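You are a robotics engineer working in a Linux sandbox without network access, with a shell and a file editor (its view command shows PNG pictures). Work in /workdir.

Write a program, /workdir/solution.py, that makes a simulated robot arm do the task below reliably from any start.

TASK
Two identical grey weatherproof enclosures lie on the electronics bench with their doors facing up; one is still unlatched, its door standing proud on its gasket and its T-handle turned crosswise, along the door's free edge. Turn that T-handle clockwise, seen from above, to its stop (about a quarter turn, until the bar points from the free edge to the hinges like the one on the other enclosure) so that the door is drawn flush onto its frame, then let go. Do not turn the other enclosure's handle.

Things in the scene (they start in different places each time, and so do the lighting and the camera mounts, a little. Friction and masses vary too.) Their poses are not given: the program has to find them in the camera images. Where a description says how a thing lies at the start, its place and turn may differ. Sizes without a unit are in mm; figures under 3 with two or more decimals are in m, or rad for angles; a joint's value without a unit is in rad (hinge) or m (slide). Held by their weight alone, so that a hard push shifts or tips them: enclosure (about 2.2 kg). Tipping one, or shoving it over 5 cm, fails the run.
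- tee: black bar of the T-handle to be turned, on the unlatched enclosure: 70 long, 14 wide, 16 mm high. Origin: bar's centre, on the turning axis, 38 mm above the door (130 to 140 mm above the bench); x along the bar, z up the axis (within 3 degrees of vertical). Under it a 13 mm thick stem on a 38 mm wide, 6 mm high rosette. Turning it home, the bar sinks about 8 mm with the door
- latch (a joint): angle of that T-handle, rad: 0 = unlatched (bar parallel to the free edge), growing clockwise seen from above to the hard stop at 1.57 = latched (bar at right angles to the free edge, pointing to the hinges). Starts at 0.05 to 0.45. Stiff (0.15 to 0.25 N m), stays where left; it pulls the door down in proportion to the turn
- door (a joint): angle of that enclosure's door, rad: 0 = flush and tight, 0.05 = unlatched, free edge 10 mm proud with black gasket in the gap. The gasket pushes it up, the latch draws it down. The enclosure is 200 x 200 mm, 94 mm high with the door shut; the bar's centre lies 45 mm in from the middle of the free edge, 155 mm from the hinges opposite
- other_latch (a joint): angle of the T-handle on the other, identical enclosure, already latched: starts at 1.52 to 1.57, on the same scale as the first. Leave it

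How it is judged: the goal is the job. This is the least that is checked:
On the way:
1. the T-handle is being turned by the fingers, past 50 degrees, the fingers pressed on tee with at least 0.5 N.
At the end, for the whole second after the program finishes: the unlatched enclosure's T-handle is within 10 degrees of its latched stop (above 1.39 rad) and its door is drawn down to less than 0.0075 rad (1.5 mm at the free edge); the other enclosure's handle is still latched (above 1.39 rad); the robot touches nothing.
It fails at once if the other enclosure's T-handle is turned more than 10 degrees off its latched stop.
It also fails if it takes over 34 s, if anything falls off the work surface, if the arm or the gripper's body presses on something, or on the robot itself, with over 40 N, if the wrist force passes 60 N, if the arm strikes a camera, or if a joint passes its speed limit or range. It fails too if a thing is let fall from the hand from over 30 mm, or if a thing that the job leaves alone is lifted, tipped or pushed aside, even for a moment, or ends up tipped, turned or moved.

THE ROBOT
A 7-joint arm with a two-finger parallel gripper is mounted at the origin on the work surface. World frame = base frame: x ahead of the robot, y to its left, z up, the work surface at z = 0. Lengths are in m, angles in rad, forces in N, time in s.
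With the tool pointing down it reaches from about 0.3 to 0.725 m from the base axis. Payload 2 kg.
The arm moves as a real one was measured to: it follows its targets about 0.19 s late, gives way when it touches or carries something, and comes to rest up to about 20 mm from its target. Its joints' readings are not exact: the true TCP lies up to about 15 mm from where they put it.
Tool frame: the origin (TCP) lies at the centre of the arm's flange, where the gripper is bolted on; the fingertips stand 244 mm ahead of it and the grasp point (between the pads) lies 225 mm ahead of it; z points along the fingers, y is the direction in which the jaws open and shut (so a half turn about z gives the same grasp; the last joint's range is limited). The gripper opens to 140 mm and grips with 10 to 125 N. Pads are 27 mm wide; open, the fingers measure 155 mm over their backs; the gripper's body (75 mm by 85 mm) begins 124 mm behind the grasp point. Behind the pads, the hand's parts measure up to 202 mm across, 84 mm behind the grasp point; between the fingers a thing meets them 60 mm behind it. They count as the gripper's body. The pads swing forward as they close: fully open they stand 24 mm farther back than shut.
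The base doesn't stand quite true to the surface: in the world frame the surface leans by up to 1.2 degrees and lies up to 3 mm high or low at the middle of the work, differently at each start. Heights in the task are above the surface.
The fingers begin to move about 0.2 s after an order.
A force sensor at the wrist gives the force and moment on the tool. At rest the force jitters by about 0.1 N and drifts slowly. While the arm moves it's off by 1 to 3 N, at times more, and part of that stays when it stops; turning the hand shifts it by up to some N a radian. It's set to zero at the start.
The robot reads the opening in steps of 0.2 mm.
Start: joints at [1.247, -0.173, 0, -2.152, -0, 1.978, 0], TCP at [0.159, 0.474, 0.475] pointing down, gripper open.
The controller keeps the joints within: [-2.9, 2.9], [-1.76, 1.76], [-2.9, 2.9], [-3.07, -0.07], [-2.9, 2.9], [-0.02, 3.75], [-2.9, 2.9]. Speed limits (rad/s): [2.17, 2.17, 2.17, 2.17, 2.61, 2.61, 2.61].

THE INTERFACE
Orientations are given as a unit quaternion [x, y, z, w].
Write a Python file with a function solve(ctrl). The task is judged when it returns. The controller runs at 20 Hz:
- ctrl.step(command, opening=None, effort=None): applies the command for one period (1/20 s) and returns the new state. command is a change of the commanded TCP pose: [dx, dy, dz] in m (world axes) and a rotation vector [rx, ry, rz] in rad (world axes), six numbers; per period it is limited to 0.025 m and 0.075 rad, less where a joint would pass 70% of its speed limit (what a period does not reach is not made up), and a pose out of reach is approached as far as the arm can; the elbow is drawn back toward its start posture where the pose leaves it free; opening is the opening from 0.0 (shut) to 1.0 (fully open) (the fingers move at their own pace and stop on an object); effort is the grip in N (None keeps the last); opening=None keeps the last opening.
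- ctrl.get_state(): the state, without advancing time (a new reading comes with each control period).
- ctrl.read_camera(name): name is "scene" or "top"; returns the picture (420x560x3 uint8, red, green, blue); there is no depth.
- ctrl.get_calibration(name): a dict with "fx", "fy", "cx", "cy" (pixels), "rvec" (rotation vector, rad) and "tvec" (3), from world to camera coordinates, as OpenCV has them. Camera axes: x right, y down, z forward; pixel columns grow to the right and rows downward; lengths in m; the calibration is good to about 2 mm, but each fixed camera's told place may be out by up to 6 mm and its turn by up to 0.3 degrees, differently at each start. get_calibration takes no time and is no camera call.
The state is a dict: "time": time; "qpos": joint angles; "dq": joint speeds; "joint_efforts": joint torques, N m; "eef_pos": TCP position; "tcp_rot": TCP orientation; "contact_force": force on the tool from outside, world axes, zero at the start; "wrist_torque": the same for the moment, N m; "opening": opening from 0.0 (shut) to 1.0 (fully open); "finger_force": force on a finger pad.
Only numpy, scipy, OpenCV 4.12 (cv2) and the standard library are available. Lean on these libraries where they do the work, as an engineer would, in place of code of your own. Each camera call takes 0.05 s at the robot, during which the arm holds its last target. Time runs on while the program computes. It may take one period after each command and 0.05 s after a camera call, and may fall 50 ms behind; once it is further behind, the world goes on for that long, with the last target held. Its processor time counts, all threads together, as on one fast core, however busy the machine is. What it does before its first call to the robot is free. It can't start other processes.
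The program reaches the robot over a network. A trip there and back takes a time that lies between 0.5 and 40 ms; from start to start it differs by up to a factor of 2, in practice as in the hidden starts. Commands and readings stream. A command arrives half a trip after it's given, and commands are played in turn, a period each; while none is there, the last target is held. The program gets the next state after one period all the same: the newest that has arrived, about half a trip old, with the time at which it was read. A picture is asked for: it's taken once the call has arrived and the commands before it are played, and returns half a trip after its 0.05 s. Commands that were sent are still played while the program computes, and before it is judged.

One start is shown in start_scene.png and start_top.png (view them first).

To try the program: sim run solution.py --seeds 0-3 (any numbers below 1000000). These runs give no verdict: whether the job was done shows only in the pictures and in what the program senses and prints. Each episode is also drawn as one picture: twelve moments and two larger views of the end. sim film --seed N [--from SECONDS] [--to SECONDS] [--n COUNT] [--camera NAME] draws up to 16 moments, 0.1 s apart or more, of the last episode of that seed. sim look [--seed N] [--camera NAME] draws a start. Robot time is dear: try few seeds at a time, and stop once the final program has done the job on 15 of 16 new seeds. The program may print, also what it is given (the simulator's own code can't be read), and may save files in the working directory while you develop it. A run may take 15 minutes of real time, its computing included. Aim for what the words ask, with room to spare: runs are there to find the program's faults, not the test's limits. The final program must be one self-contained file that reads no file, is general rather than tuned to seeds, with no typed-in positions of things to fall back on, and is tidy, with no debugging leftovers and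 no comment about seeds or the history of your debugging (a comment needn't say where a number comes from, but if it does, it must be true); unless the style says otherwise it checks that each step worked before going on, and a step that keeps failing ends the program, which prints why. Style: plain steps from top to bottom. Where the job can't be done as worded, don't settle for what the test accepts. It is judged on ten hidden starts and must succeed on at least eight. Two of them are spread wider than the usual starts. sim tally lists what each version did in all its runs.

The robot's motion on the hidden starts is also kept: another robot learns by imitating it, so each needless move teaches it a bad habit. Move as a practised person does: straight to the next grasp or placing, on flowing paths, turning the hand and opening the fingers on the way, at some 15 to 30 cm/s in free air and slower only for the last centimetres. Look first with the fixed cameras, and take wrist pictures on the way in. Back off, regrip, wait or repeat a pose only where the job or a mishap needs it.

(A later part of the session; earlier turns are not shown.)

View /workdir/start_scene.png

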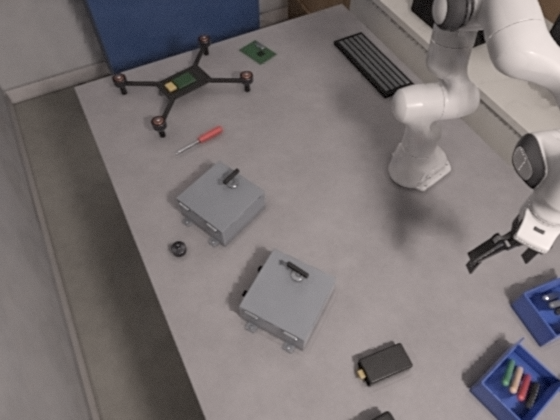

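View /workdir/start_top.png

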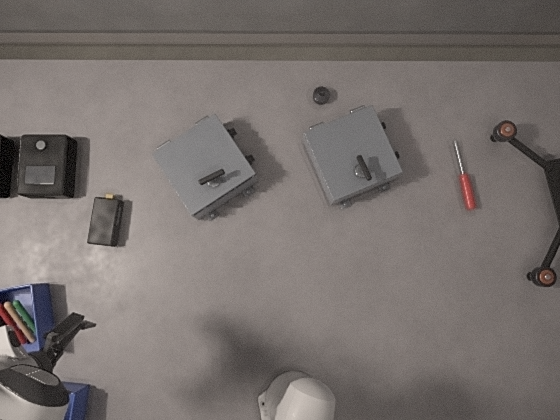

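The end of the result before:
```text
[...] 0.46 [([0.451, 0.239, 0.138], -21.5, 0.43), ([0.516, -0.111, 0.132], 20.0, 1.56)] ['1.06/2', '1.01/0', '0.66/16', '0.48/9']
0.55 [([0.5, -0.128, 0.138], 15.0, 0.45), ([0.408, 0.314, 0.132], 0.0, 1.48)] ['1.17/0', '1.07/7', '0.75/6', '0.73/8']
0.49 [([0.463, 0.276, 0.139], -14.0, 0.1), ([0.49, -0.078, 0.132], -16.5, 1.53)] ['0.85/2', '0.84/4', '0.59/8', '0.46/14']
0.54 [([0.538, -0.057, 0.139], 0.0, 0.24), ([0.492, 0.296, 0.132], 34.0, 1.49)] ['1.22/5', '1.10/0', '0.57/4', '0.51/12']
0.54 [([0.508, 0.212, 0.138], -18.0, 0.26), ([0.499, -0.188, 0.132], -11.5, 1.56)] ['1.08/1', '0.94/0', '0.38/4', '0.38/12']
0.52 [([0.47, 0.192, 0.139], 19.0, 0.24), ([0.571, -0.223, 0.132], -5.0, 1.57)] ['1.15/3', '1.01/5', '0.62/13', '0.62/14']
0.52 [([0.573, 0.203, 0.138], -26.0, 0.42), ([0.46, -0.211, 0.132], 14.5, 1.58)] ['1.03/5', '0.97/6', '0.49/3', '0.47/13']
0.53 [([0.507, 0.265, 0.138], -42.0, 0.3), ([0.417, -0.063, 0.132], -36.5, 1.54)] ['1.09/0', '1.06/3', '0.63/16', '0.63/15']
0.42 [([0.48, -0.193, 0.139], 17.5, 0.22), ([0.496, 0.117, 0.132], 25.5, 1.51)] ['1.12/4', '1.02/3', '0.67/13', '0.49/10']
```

```bash
cd /workdir; (cat solution.py; echo TOUCH=True; cat tail.py) > dev.py; sim run dev.py --seeds 0-3; ls data | grep run
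cat > l2.py <<'E'
import pickle,sys,numpy as np
from scipy.spatial.transform import Rotation
np.set_printoptions(precision=2,suppress=True,linewidth=220,floatmode='fixed',sign=' ')
d=pickle.load(open(sys.argv[1],'rb'));t0,t1,k=map(float,sys.argv[2:5]);prev=None
for i,(s,ref,tr,tt,o) in enumerate(d['L']):
    R=Rotation.from_quat(s['tcp_rot']);p=s['eef_pos']+R.apply([0,0,.225])
    v=0 if prev is None else np.linalg.norm(p-prev[0])/max(s['time']-prev[1],1e-3);prev=p,s['time']
    if i%k or not t0<s['time']<t1:continue
    print('%.2f'%s['time'],'v%.2f'%v,((p-d['h'][0]-d['aim'])*1e3).round(1),'trim',(tr*1e3).round(),'yaw %.3f'%(R.as_euler('xyz')[2]-d['h'][2]),'F',s['contact_force'].round(1),s['wrist_torque'],'%.1f %.1f'%(s['opening']*140,s['finger_force']),o and round(o,2))
E
```

```text
seed 0: ran (11.57 s, 0.53 s of it while the program computed)
  peaks (forces smoothed over 0.04 s; joint_speed as a share of its limit): {'wrist_N': 10.71, 'joint_speed': 0.39}
  printed:
      bar [0.451 0.239 0.138] hinge -22 latch 0.43
      match 10 0.62 [ 6.   -1.75]
      match 8 0.54 [ 3.25 -4.  ]
      aim [ 3.2 -8.4  1. ]
    stop felt -0.7 degrees before its expected place, at 0.35 N m
      done at 7.5083
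      match 10 0.69 [ 6.25 -1.25]
      match 8 0.54 [ 3.25 -4.  ]
      aim [ 3.2 -9.9  1.2]
      TOUCH z err 12.9 aim z 1.0
seed 1: ran (13.72 s, 0.6 s of it while the program computed)
  peaks (forces smoothed over 0.04 s; joint_speed as a share of its limit): {'wrist_N': 7.28, 'joint_speed': 0.37}
  printed:
      bar [ 0.433 -0.23   0.139] hinge 6 latch 0.05
      match 10 0.79 [1.75 3.25]
      match 8 0.51 [-2.5   0.25]
      aim [  7.  -12.7   3.9]
    stop felt -2.4 degrees before its expected place, at 0.34 N m
      done at 9.4583
      match 10 0.68 [2.   5.25]
      match 8 0.51 [-2.5   0.25]
      aim [  5.1 -17.7   6.4]
      TOUCH z err 9.1 aim z 3.9
seed 2: ran (16.49 s, 0.59 s of it while the program computed)
  peaks (forces smoothed over 0.04 s; joint_speed as a share of its limit): {'wrist_N': 6.54, 'joint_speed': 0.39}
  printed:
      bar [0.539 0.25  0.138] hinge -37 latch 0.29
      match 10 0.66 [6.25 2.25]
      match 8 0.58 [3.5 0. ]
      aim [ 3.  -8.3  1.1]
    backing off: the turn ended -13 degrees before the expected stop, at 0.33 N m
      match 10 0.68 [5.25 3.  ]
      match 8 0.30 [-8.25 -1.75]
    fingertips or bar unclear in the scene view: aiming by the top view alone
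      aim [0. 0. 0.]
    stop felt -13.9 degrees before its expected place, at 0.37 N m
      done at 12.475
      match 10 0.64 [5.25 2.75]
      match 8 0.30 [-8.25 -1.75]
    fingertips or bar unclear in the scene view: aiming by the top view alone
      aim [0. 0. 0.]
      TOUCH z err 11.8 aim z 0.0
seed 3: ran (13.22 s, 0.59 s of it while the program computed)
  peaks (forces smoothed over 0.04 s; joint_speed as a share of its limit): {'wrist_N': 6.96, 'joint_speed': 0.37}
  printed:
      bar [ 0.408 -0.121  0.139] hinge -10 latch 0.10
      match 10 0.68 [1.75 1.25]
      match 8 0.62 [0.5  2.25]
      aim [ 4.4  0.5 -1.1]
    stop felt -1.1 degrees before its expected place, at 0.40 N m
      done at 8.8083
      match 10 0.63 [ 2.75 -4.5 ]
      match 8 0.62 [0.5  2.25]
      aim [14.7 12.6 -7.1]
      TOUCH z err 1.4 aim z -1.1
seed 0 drawn, picture: /workdir/pics/film_18_0.png
seed 1 drawn, picture: /workdir/pics/film_18_1.png
seed 2 drawn, picture: /workdir/pics/film_18_2.png
seed 3 drawn, picture: /workdir/pics/film_18_3.png
4 run
run_407_-121.pkl
run_433_-230.pkl
run_450_239.pkl
run_538_250.pkl
```

```bash
cd /workdir; python3 l2.py data/run_538_250.pkl 0 8 2; echo; python3 l2.py data/run_433_-230.pkl 3.5 9.5 2
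cat > v3.py <<'E'
import pickle,sys,cv2,numpy as np,solution as S
from scipy.spatial.transform import Rotation
class C:
    def __init__(s,c,im):s.c=c;s.im=im
    def get_calibration(s,n):return s.c
    def read_camera(s,n):return s.im
rows=[]
for f in sys.argv[1:]:
    d=pickle.load(open(f,'rb'));h=S.Handle(*d['h'][:3]);r=[]
    for n,im,s0,s1 in d['P'][:3]+d['P'][-1:]:
        v=S.View(C(d['cal'][n],im),n);uv=v.project(h.centre+[0,0,.03*(len(r)>1)])
        r.append(cv2.convertScaleAbs(cv2.resize(cv2.getRectSubPix(im,(110,110),tuple(map(float,uv))),None,fx=4,fy=4,interpolation=cv2.INTER_CUBIC),alpha=1.3)[...,::-1])
    rows.append(np.hstack(r))
cv2.imwrite('/tmp/a.png',np.vstack(rows))
E
python3 v3.py data/run_*
```

View /tmp/a.png

```text
0.75 v0.00 [-379.70  223.10  110.00] trim [ 0.00  0.00  0.00] yaw 1.893 F [ 0.10 -0.10  0.10] [-0.00 -0.00  0.00] 140.0 0.0 0.46
0.85 v0.00 [-379.70  223.10  110.00] trim [ 0.00 -0.00 -0.00] yaw 1.893 F [ 0.00 -0.10  0.10] [ 0.01  0.01  0.00] 140.0 0.0 0.46
0.95 v0.02 [-378.70  222.50  109.70] trim [-0.00  0.00  0.00] yaw 1.890 F [-0.80  0.50  0.10] [ 0.07  0.08  0.01] 132.0 0.0 0.46
1.05 v0.08 [-373.60  219.60  108.50] trim [ 0.00 -0.00  0.00] yaw 1.881 F [-1.20  0.20  0.20] [ 0.09  0.15  0.01] 107.2 0.0 0.46
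1.15 v0.16 [-361.50  213.10  106.30] trim [ 1.00 -1.00  0.00] yaw 1.869 F [-2.00  0.20  0.70] [ 0.11  0.18  0.01] 82.3 0.0 0.46
1.25 v0.25 [-341.20  202.80  103.50] trim [ 3.00 -2.00  1.00] yaw 1.846 F [-1.30  0.50 -0.50] [ 0.11  0.13  0.01] 64.3 0.0 0.46
1.35 v0.31 [-314.50  188.80  100.80] trim [ 4.00 -3.00  2.00] yaw 1.812 F [-1.10  0.20 -1.00] [ 0.07  0.01  0.00] 64.1 0.0 0.46
1.45 v0.32 [-286.40  172.70   98.90] trim [ 3.00 -4.00  3.00] yaw 1.768 F [ 0.20  0.20 -0.90] [ 0.03 -0.06  0.00] 64.1 0.0 0.46
1.55 v0.31 [-259.90  156.00   97.60] trim [ 2.00 -5.00  4.00] yaw 1.716 F [ 0.50  0.10 -0.60] [-0.02 -0.08  0.00] 64.1 0.0 0.46
1.65 v0.28 [-235.90  139.70   96.80] trim [ 1.00 -5.00  4.00] yaw 1.660 F [ 0.10 -0.10 -0.20] [-0.04 -0.09 -0.00] 64.1 0.0 0.46
1.75 v0.27 [-214.00  123.70   96.60] trim [-1.00 -4.00  4.00] yaw 1.605 F [ 0.10 -1.00 -0.40] [-0.03 -0.06 -0.02] 64.1 0.0 0.46
1.85 v0.26 [-193.50  107.70   96.50] trim [-2.00 -3.00  3.00] yaw 1.551 F [-0.00 -0.10 -0.10] [-0.06 -0.03 -0.01] 64.1 0.0 0.46
1.95 v0.26 [-173.40   91.50   94.50] trim [-1.00 -1.00  2.00] yaw 1.499 F [-1.40 -0.30 -0.00] [-0.09  0.02  0.00] 64.1 0.0 0.46
2.05 v0.27 [-152.40   75.50   91.40] trim [ 0.00  2.00  1.00] yaw 1.448 F [-0.50 -1.30  0.10] [-0.11  0.05 -0.01] 64.1 0.0 0.46
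2.15 v0.27 [-129.70   61.10   88.30] trim [ 3.00  5.00  0.00] yaw 1.396 F [-0.90 -0.90 -0.30] [-0.12  0.03 -0.00] 64.1 0.0 0.46
2.25 v0.27 [-105.80   49.30   85.40] trim [ 5.00  8.00 -0.00] yaw 1.344 F [-1.50 -0.90  0.20] [-0.12  0.04 -0.02] 64.1 0.0 0.46
2.35 v0.27 [-80.50  39.40  82.50] trim [ 8.00 10.00 -1.00] yaw 1.307 F [-0.10 -0.00  0.20] [-0.10  0.00 -0.02] 64.1 0.0 0.46
2.45 v0.26 [-55.70  30.50  78.40] trim [10.00 10.00 -1.00] yaw 1.287 F [-0.10 -0.50  0.20] [-0.11 -0.05 -0.02] 64.1 0.0 0.46
2.62 v0.19 [-23.20  17.90  67.30] trim [10.00 10.00 -0.00] yaw 1.274 F [ 0.90 -1.00  0.10] [-0.17 -0.15 -0.02] 64.1 0.0 0.46
2.72 v0.13 [-12.40  13.10  60.10] trim [ 10.00   9.00   0.00] yaw 1.272 F [ 0.20 -0.10 -0.00] [-0.06 -0.06 -0.01] 64.1 0.0 0.46
2.82 v0.12 [-5.20  7.70 52.70] trim [ 8.00  8.00  2.00] yaw 1.274 F [-0.60 -0.50 -0.20] [-0.02 -0.07 -0.02] 64.1 0.0 0.46
2.92 v0.12 [-0.20  0.90 44.70] trim [ 7.00  7.00  4.00] yaw 1.275 F [ 0.20 -0.10 -0.10] [-0.08 -0.07 -0.00] 64.1 0.0 0.46
3.02 v0.09 [ 3.40 -4.90 37.00] trim [ 7.00  6.00  4.00] yaw 1.276 F [ 0.00 -1.20 -0.20] [-0.13 -0.07 -0.01] 64.1 0.0 0.46
3.12 v0.07 [ 6.10 -7.40 30.80] trim [ 6.00  6.00  4.00] yaw 1.277 F [ 0.20 -0.80  0.10] [-0.11 -0.07 -0.01] 64.1 0.0 0.46
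3.22 v0.06 [ 7.90 -7.50 25.30] trim [ 5.00  5.00  3.00] yaw 1.278 F [-0.00 -1.20  0.20] [-0.08 -0.08 -0.02] 64.1 0.0 0.46
3.32 v0.06 [ 8.10 -6.70 19.50] trim [ 4.00  5.00  2.00] yaw 1.280 F [ 0.10 -0.80  0.50] [-0.06 -0.06 -0.01] 64.1 0.0 0.46
3.42 v0.06 [ 7.30 -6.10 13.50] trim [ 2.00  4.00  1.00] yaw 1.282 F [ 0.10 -0.40  0.10] [-0.05 -0.04  0.00] 64.1 0.0 0.46
3.52 v0.06 [ 5.90 -6.10  7.80] trim [ 1.00  4.00 -0.00] yaw 1.283 F [ 0.30 -0.30  0.30] [-0.06 -0.04 -0.01] 64.1 0.0 0.46
3.62 v0.05 [ 4.40 -6.60  3.10] trim [ 1.00  3.00 -1.00] yaw 1.283 F [-0.40 -0.80  0.20] [-0.08 -0.02 -0.01] 64.1 0.0 0.46
3.72 v0.03 [ 3.50 -7.10  0.00] trim [ 0.00  3.00 -1.00] yaw 1.283 F [-0.50 -0.80 -0.10] [-0.07 -0.03 -0.01] 64.1 0.0 0.0
3.82 v0.01 [ 3.30 -7.50 -1.50] trim [ 0.00  2.00 -0.00] yaw 1.283 F [-0.50 -0.40  0.40] [-0.08 -0.03 -0.01] 64.1 0.0 0.0
3.92 v0.01 [ 3.50 -7.70 -2.10] trim [ 0.00  2.00  0.00] yaw 1.282 F [-0.50 -0.40  0.30] [-0.09 -0.05 -0.01] 43.8 0.0 None
4.02 v0.01 [ 4.00 -7.50 -2.10] trim [ 0.00  2.00  0.00] yaw 1.281 F [-6.70  5.30  8.20] [ 2.24  2.72 -0.30] 18.9 10.0 None
4.12 v0.00 [ 3.40 -5.50 -1.60] trim [-1.00  4.00  1.00] yaw 1.280 F [-0.70 -1.20  0.70] [-0.28  0.07 -0.04] 13.5 24.3 None
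4.22 v0.00 [ 3.30 -5.50 -1.60] trim [-1.00  3.00  1.00] yaw 1.280 F [-0.50 -1.00  1.70] [-0.37  0.07 -0.04] 13.5 24.1 None
4.32 v0.00 [ 3.30 -5.50 -1.70] trim [-1.00  3.00  1.00] yaw 1.278 F [-0.90 -0.40  2.10] [-0.21  0.10  0.04] 13.5 23.6 None
4.42 v0.00 [ 3.30 -5.50 -1.70] trim [-1.00  3.00  1.00] yaw 1.253 F [-0.70 -0.80  0.90] [-0.31 -0.07  0.21] 13.5 23.5 None
4.52 v0.00 [ 3.30 -5.50 -2.00] trim [-1.00  3.00  1.00] yaw 1.193 F [-1.80 -1.10  2.10] [-0.50 -0.00  0.24] 13.5 23.8 None
4.62 v0.00 [ 3.30 -5.50 -2.50] trim [-1.00  2.00  1.00] yaw 1.109 F [-1.40 -1.90  2.10] [-0.53  0.05  0.24] 13.5 24.1 None
4.72 v0.00 [ 3.30 -5.50 -2.90] trim [-1.00  2.00  1.00] yaw 1.014 F [-1.30 -1.80  2.10] [-0.52  0.02  0.24] 13.5 24.4 None
4.82 v0.00 [ 3.30 -5.50 -3.40] trim [-1.00  1.00  1.00] yaw 0.916 F [-1.50 -0.70  1.30] [-0.41  0.01  0.25] 13.5 24.7 None
4.92 v0.00 [ 3.40 -5.40 -3.90] trim [-1.00  1.00  1.00] yaw 0.817 F [-2.10 -1.30  1.20] [-0.31  0.02  0.24] 13.5 25.1 None
5.02 v0.00 [ 3.40 -5.40 -4.30] trim [-1.00  1.00  1.00] yaw 0.717 F [-2.30 -0.40  0.70] [-0.22  0.03  0.24] 13.5 25.5 None
5.12 v0.00 [ 3.40 -5.40 -4.80] trim [-1.00  1.00  1.00] yaw 0.617 F [-2.10 -1.10  1.00] [-0.13  0.00  0.22] 13.5 25.6 None
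5.22 v0.01 [ 3.30 -5.40 -5.30] trim [-1.00  1.00  1.00] yaw 0.517 F [-2.70 -0.90  0.70] [-0.05  0.07  0.24] 13.5 25.6 None
5.32 v0.01 [ 3.20 -5.40 -5.80] trim [-1.00  1.00  1.00] yaw 0.417 F [-2.20 -0.50  1.10] [-0.03  0.11  0.24] 13.5 24.7 None
5.42 v0.00 [ 3.00 -5.50 -6.20] trim [-1.00  1.00  1.00] yaw 0.321 F [-2.80 -0.10  1.60] [ 0.01  0.07  0.22] 13.5 23.1 None
5.52 v0.00 [ 2.90 -5.50 -6.60] trim [-1.00  1.00  1.00] yaw 0.240 F [-2.90 -0.70  1.30] [ 0.07  0.06  0.21] 13.5 22.4 None
5.62 v0.00 [ 2.90 -5.50 -6.90] trim [-1.00  1.00  1.00] yaw 0.180 F [-2.40 -0.90  1.50] [ 0.09  0.06  0.21] 13.5 22.0 None
5.72 v0.00 [ 2.80 -5.50 -7.10] trim [-1.00  1.00  1.00] yaw 0.136 F [-2.00 -1.40  1.60] [ 0.07  0.05  0.21] 13.5 21.7 None
5.82 v0.00 [ 2.70 -5.50 -7.20] trim [-1.00  1.00  1.00] yaw 0.105 F [-2.10 -1.40  1.30] [ 0.03  0.02  0.21] 13.5 21.2 None
5.92 v0.00 [ 2.70 -5.40 -7.40] trim [-1.00  1.00  1.00] yaw 0.084 F [-2.30 -1.60  1.50] [-0.01  0.01  0.21] 13.5 20.8 None
6.02 v0.00 [ 2.70 -5.40 -7.40] trim [-1.00  1.00  1.00] yaw 0.066 F [-2.00 -1.60  1.30] [-0.05 -0.00  0.20] 13.5 20.5 None
6.12 v0.00 [ 2.70 -5.40 -7.50] trim [-1.00  1.00  1.00] yaw 0.050 F [-1.90 -1.70  1.30] [-0.05 -0.02  0.20] 13.5 20.4 None
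6.22 v0.00 [ 2.70 -5.30 -7.60] trim [-1.00  1.00  1.00] yaw 0.034 F [-1.50 -1.90  1.20] [-0.02 -0.03  0.21] 13.5 20.3 None
6.32 v0.00 [ 2.70 -5.30 -7.60] trim [-1.00  1.00  1.00] yaw 0.019 F [-1.50 -2.10  1.10] [-0.00 -0.03  0.21] 13.5 20.3 None
6.42 v0.00 [ 2.80 -5.20 -7.70] trim [-1.00  1.00  1.00] yaw 0.004 F [-1.60 -1.80  0.90] [ 0.02 -0.06  0.21] 13.5 20.2 None
6.52 v0.00 [ 2.80 -5.10 -7.80] trim [-1.00  1.00  1.00] yaw -0.011 F [-2.20 -2.00  0.90] [ 0.03 -0.09  0.21] 13.5 20.4 None
6.62 v0.00 [ 3.00 -4.80 -7.80] trim [-1.00  1.00  1.00] yaw -0.025 F [-1.60 -1.30 -0.00] [ 0.20 -0.28  0.31] 13.5 20.5 None
6.72 v0.01 [ 3.50 -4.00 -7.80] trim [-1.00  2.00  1.00] yaw -0.039 F [-0.30 -0.60 -0.60] [ 0.23 -0.35  0.29] 13.5 20.6 None
6.82 v0.01 [ 3.70 -3.40 -7.70] trim [-1.00  2.00  1.00] yaw -0.052 F [ 0.30 -0.30 -0.40] [ 0.29 -0.42  0.29] 13.5 20.7 None
6.92 v0.01 [ 3.90 -2.80 -7.70] trim [-0.00  2.00  1.00] yaw -0.066 F [ 0.10 -0.20 -0.70] [ 0.34 -0.48  0.29] 13.5 20.7 None
7.02 v0.01 [ 4.00 -2.30 -7.70] trim [ 0.00  3.00  1.00] yaw -0.081 F [ 0.20 -0.20 -0.90] [ 0.37 -0.52  0.30] 13.5 20.8 None
7.12 v0.00 [ 4.00 -1.80 -7.70] trim [ 1.00  3.00  1.00] yaw -0.096 F [ 0.20 -0.10 -1.10] [ 0.39 -0.53  0.30] 13.5 20.8 None
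7.22 v0.00 [ 4.00 -1.40 -7.70] trim [ 1.00  4.00  1.00] yaw -0.110 F [-0.10  0.30 -1.00] [ 0.40 -0.53  0.30] 13.5 20.8 None
7.32 v0.00 [ 4.00 -1.00 -7.70] trim [ 2.00  4.00  1.00] yaw -0.125 F [-0.60 -0.00 -1.10] [ 0.42 -0.55  0.31] 13.5 20.8 None
7.42 v0.00 [ 4.00 -0.60 -7.70] trim [ 2.00  5.00  1.00] yaw -0.140 F [ 0.30  0.30 -1.20] [ 0.43 -0.56  0.31] 13.5 20.9 None
7.52 v0.00 [ 4.00 -0.20 -7.70] trim [ 3.00  5.00  1.00] yaw -0.155 F [ 0.20  0.30 -1.30] [ 0.44 -0.56  0.31] 13.5 20.9 None
7.62 v0.00 [ 4.10  0.20 -7.70] trim [ 3.00  6.00  1.00] yaw -0.169 F [ 0.20 -0.10 -0.80] [ 0.44 -0.58  0.31] 13.5 20.9 None
7.72 v0.00 [ 4.10  0.50 -7.70] trim [ 4.00  7.00  1.00] yaw -0.184 F [ 0.40  0.10 -1.50] [ 0.45 -0.59  0.31] 13.5 20.9 None
7.82 v0.00 [ 4.10  0.80 -7.70] trim [ 5.00  7.00  1.00] yaw -0.199 F [ 0.10  0.30 -1.10] [ 0.45 -0.60  0.31] 13.5 20.9 None
7.92 v0.00 [ 4.10  1.20 -7.70] trim [ 5.00  8.00  1.00] yaw -0.214 F [ 0.20 -0.10 -1.10] [ 0.45 -0.61  0.31] 13.5 20.9 None

3.56 v0.26 [-37.40  76.30  76.40] trim [ 9.00 -8.00  1.00] yaw 1.520 F [ 0.20 -0.10 -0.20] [-0.13 -0.11  0.01] 64.1 0.0 0.46
3.71 v0.21 [-22.30  47.60  68.70] trim [11.00 -9.00  0.00] yaw 1.521 F [ 1.20 -0.20 -0.20] [-0.15 -0.20 -0.00] 64.1 0.0 0.46
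3.81 v0.15 [-15.60  34.30  62.00] trim [12.00 -9.00  0.00] yaw 1.521 F [ 0.60  0.40 -0.10] [-0.10 -0.13  0.01] 64.1 0.0 0.46
3.91 v0.13 [-9.00 25.20 54.50] trim [ 12.00 -10.00   0.00] yaw 1.522 F [ 0.20  1.10  0.30] [ 0.02 -0.16 -0.01] 64.1 0.0 0.46
4.01 v0.14 [-3.50 15.40 46.00] trim [ 11.00 -10.00   1.00] yaw 1.522 F [ 0.60  1.30 -0.50] [-0.02 -0.18 -0.00] 64.1 0.0 0.46
4.11 v0.13 [-0.60  5.30 37.00] trim [ 10.00 -10.00   1.00] yaw 1.520 F [ 1.50  0.40 -0.30] [-0.09 -0.18 -0.01] 64.1 0.0 0.46
4.21 v0.10 [ 0.30 -1.80 28.40] trim [  9.00 -10.00   2.00] yaw 1.519 F [ 1.00 -0.20 -0.80] [-0.09 -0.19 -0.01] 64.1 0.0 0.46
4.31 v0.07 [ 0.60 -5.20 21.50] trim [ 9.00 -9.00  2.00] yaw 1.519 F [ 0.90  0.40 -0.50] [-0.05 -0.16  0.00] 64.1 0.0 0.46
4.41 v0.05 [ 1.70 -6.40 16.80] trim [ 9.00 -8.00  2.00] yaw 1.519 F [ 0.30  0.60  0.10] [-0.02 -0.17 -0.01] 64.1 0.0 0.46
4.51 v0.04 [ 3.00 -6.30 13.00] trim [ 8.00 -6.00  2.00] yaw 1.519 F [ 0.80  0.40 -0.10] [-0.03 -0.19 -0.01] 64.1 0.0 0.46
4.61 v0.04 [ 3.60 -5.20  9.10] trim [ 7.00 -4.00  1.00] yaw 1.519 F [ 0.90  0.50  0.40] [-0.00 -0.18 -0.01] 64.1 0.0 0.46
4.71 v0.04 [ 3.10 -3.70  5.10] trim [ 6.00 -3.00  0.00] yaw 1.519 F [ 1.00  0.20 -0.40] [-0.02 -0.18 -0.01] 64.1 0.0 0.46
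4.81 v0.03 [ 2.00 -2.40  1.90] trim [ 5.00 -2.00 -1.00] yaw 1.519 F [ 0.70  0.90  0.10] [ 0.01 -0.15 -0.01] 64.1 0.0 0.46
4.91 v0.02 [ 1.10 -1.70 -0.20] trim [ 5.00 -1.00 -1.00] yaw 1.519 F [ 0.50  0.50  0.00] [-0.01 -0.15 -0.01] 64.1 0.0 0.0
5.01 v0.01 [ 0.60 -1.30 -1.70] trim [ 5.00 -0.00 -1.00] yaw 1.518 F [ 0.50  0.50  0.00] [-0.02 -0.15 -0.01] 64.1 0.0 0.0
5.11 v0.01 [ 0.30 -1.10 -2.50] trim [ 5.00 -0.00 -1.00] yaw 1.518 F [ 0.80  0.50  0.10] [-0.03 -0.14 -0.00] 41.7 0.0 None
5.21 v0.00 [ 0.20 -1.10 -2.90] trim [ 5.00 -0.00 -1.00] yaw 1.518 F [ 0.90  0.60  1.40] [-0.05  0.06 -0.03] 16.6 1.2 None
5.31 v0.00 [-0.50 -1.20 -2.60] trim [ 4.00 -0.00 -1.00] yaw 1.515 F [-0.10  1.50  1.40] [ 0.11  0.12 -0.12] 13.5 19.0 None
5.41 v0.00 [-0.50 -1.30 -2.50] trim [ 4.00 -0.00 -1.00] yaw 1.515 F [ 0.00  0.80  0.80] [-0.10  0.11 -0.11] 13.5 19.0 None
5.51 v0.00 [-0.60 -1.30 -2.50] trim [ 4.00 -0.00 -1.00] yaw 1.513 F [ 0.30  1.00  1.00] [-0.15  0.08 -0.09] 13.5 19.0 None
5.61 v0.00 [-0.60 -1.40 -2.50] trim [ 4.00 -0.00 -1.00] yaw 1.500 F [-0.10  1.80  1.50] [ 0.22  0.06  0.11] 13.5 19.3 None
5.71 v0.00 [-0.40 -1.40 -2.70] trim [ 3.00 -0.00 -1.00] yaw 1.456 F [-0.40  1.30  1.40] [ 0.07  0.16  0.18] 13.5 19.4 None
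5.81 v0.00 [-0.20 -1.40 -3.00] trim [ 3.00 -0.00 -1.00] yaw 1.382 F [-0.70  1.10  2.20] [ 0.08  0.24  0.19] 13.5 19.5 None
5.91 v0.01 [ 0.10 -1.50 -3.50] trim [ 3.00 -0.00 -1.00] yaw 1.293 F [-0.80  1.90  2.10] [ 0.09  0.18  0.19] 13.5 19.5 None
6.01 v0.01 [ 0.30 -1.60 -3.90] trim [ 2.00 -0.00 -0.00] yaw 1.197 F [-0.50  1.10  2.20] [ 0.07  0.09  0.20] 13.5 19.5 None
6.11 v0.01 [ 0.60 -1.70 -4.40] trim [ 2.00 -0.00 -0.00] yaw 1.099 F [-0.40  1.50  1.70] [ 0.04  0.03  0.20] 13.5 19.5 None
6.21 v0.01 [ 0.90 -1.90 -4.80] trim [ 2.00 -0.00 -0.00] yaw 1.000 F [-0.50  1.00  2.00] [ 0.02 -0.01  0.22] 13.5 19.5 None
6.31 v0.01 [ 1.10 -2.10 -5.30] trim [ 2.00 -0.00 -0.00] yaw 0.900 F [-0.20  0.60  1.40] [-0.01 -0.03  0.22] 13.5 19.5 None
6.41 v0.01 [ 1.40 -2.40 -5.80] trim [ 2.00 -0.00 -0.00] yaw 0.801 F [-0.20  0.80  2.00] [-0.05 -0.04  0.22] 13.5 19.5 None
6.51 v0.01 [ 1.60 -2.70 -6.20] trim [ 2.00 -0.00  0.00] yaw 0.701 F [ 0.00 -0.00  1.60] [-0.08 -0.04  0.22] 13.5 19.5 None
6.61 v0.01 [ 1.70 -3.00 -6.70] trim [ 2.00 -0.00  0.00] yaw 0.601 F [-0.60  0.20  1.10] [-0.11 -0.04  0.23] 13.5 19.5 None
6.71 v0.01 [ 1.90 -3.40 -7.20] trim [ 2.00 -0.00  0.00] yaw 0.501 F [-1.60 -0.50  2.20] [-0.14 -0.03  0.24] 13.5 19.5 None
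6.81 v0.01 [ 2.00 -3.80 -7.60] trim [ 2.00 -0.00  0.00] yaw 0.401 F [-0.60  0.50  0.90] [-0.17 -0.04  0.23] 13.5 19.5 None
6.91 v0.01 [ 2.00 -4.10 -8.10] trim [ 2.00 -0.00  0.00] yaw 0.308 F [-1.30 -0.10  1.00] [-0.21 -0.04  0.21] 13.5 19.5 None
7.01 v0.00 [ 2.10 -4.50 -8.40] trim [ 2.00 -0.00  0.00] yaw 0.233 F [-1.10 -0.30  1.30] [-0.23 -0.04  0.20] 13.5 19.5 None
7.11 v0.00 [ 2.10 -4.70 -8.70] trim [ 2.00 -1.00  0.00] yaw 0.177 F [-1.40  0.40  1.50] [-0.23 -0.03  0.20] 13.5 19.5 None
7.21 v0.00 [ 2.10 -4.90 -8.80] trim [ 2.00 -1.00  0.00] yaw 0.137 F [-1.50 -0.20  1.20] [-0.23 -0.03  0.20] 13.5 19.5 None
7.31 v0.00 [ 2.00 -5.00 -9.00] trim [ 2.00 -1.00  0.00] yaw 0.109 F [-1.50  0.00  1.60] [-0.23 -0.03  0.20] 13.5 19.5 None
7.41 v0.00 [ 2.00 -5.10 -9.00] trim [ 2.00 -1.00  0.00] yaw 0.088 F [-1.40 -0.20  1.60] [-0.23 -0.02  0.19] 13.5 19.6 None
7.51 v0.00 [ 2.00 -5.20 -9.10] trim [ 2.00 -1.00  0.00] yaw 0.071 F [-1.70  0.00  1.60] [-0.23 -0.01  0.19] 13.5 19.6 None
7.61 v0.00 [ 2.00 -5.30 -9.20] trim [ 2.00 -1.00  0.00] yaw 0.055 F [-1.50  0.40  1.10] [-0.23 -0.03  0.19] 13.5 19.6 None
7.71 v0.00 [ 2.00 -5.40 -9.20] trim [ 1.00 -2.00  0.00] yaw 0.040 F [-1.00  0.30  1.20] [-0.23 -0.05  0.20] 13.5 19.6 None
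7.81 v0.00 [ 2.00 -5.50 -9.30] trim [ 1.00 -2.00  0.00] yaw 0.025 F [-1.00  0.40  1.30] [-0.24 -0.07  0.20] 13.5 19.6 None
7.91 v0.00 [ 2.00 -5.50 -9.40] trim [ 1.00 -2.00  0.00] yaw 0.010 F [-1.10  0.10  0.90] [-0.24 -0.09  0.20] 13.5 19.6 None
8.01 v0.00 [ 1.90 -5.60 -9.40] trim [ 1.00 -2.00  0.00] yaw -0.005 F [-1.00  0.20  0.90] [-0.24 -0.11  0.19] 13.5 19.6 None
8.11 v0.00 [ 1.90 -5.70 -9.50] trim [ 1.00 -2.00  0.00] yaw -0.020 F [-1.10  0.30  0.70] [-0.24 -0.13  0.19] 13.5 19.6 None
8.21 v0.00 [ 1.90 -5.80 -9.60] trim [ 1.00 -2.00  0.00] yaw -0.035 F [-1.10  0.60  0.30] [-0.24 -0.14  0.20] 13.5 19.6 None
8.31 v0.00 [ 1.90 -5.80 -9.60] trim [ 1.00 -3.00  0.00] yaw -0.047 F [-1.50  0.40  0.80] [-0.24 -0.08  0.49] 13.5 20.3 0.46
8.41 v0.00 [ 2.00 -5.50 -9.60] trim [ 1.00 -3.00  0.00] yaw -0.046 F [-2.90 -0.80  1.50] [-0.74  0.44  0.25] 13.5 19.8 0.46
8.51 v0.01 [ 1.70 -5.30 -9.90] trim [ 1.00 -3.00  0.00] yaw -0.042 F [-2.10  0.00  0.40] [-0.04  0.14  0.00] 23.3 0.0 0.46
8.61 v0.01 [  0.80  -4.80 -10.70] trim [ 1.00 -3.00  0.00] yaw -0.042 F [-2.10  0.50  0.20] [-0.00  0.13  0.00] 48.1 0.0 None
8.71 v0.00 [  0.30  -4.80 -11.10] trim [ 1.00 -3.00  0.00] yaw -0.043 F [-2.10 -0.00 -0.00] [-0.01  0.13 -0.00] 63.8 0.0 None
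8.81 v0.02 [  0.60  -5.20 -10.00] trim [ 1.00 -3.00  0.00] yaw -0.043 F [-1.80  0.20 -0.40] [-0.03  0.13 -0.01] 64.1 0.0 None
8.91 v0.06 [ 2.10 -5.70 -5.30] trim [ 1.00 -3.00  0.00] yaw -0.043 F [-2.30 -0.30 -1.40] [-0.05  0.09 -0.01] 64.1 0.0 None
9.01 v0.11 [ 2.40 -5.20  4.50] trim [ 1.00 -3.00  0.00] yaw -0.043 F [-2.00 -0.00 -1.80] [-0.01  0.15 -0.01] 64.1 0.0 None
9.11 v0.16 [ 2.60 -4.60 19.60] trim [ 1.00 -3.00  0.00] yaw -0.042 F [-2.30 -0.40 -0.50] [-0.02  0.15 -0.01] 64.1 0.0 None
9.21 v0.17 [ 3.20 -4.30 36.70] trim [ 1.00 -3.00  0.00] yaw -0.042 F [-1.80  0.20  0.90] [-0.01  0.15 -0.01] 64.1 0.0 None
9.31 v0.14 [ 3.50 -4.20 51.60] trim [ 1.00 -3.00  0.00] yaw -0.041 F [-1.80  0.40  0.80] [-0.01  0.17 -0.00] 64.1 0.0 None
9.41 v0.07 [ 3.50 -4.10 60.70] trim [ 1.00 -3.00  0.00] yaw -0.041 F [-2.00  0.40  0.70] [-0.00  0.17 -0.01] 64.1 0.0 None
```

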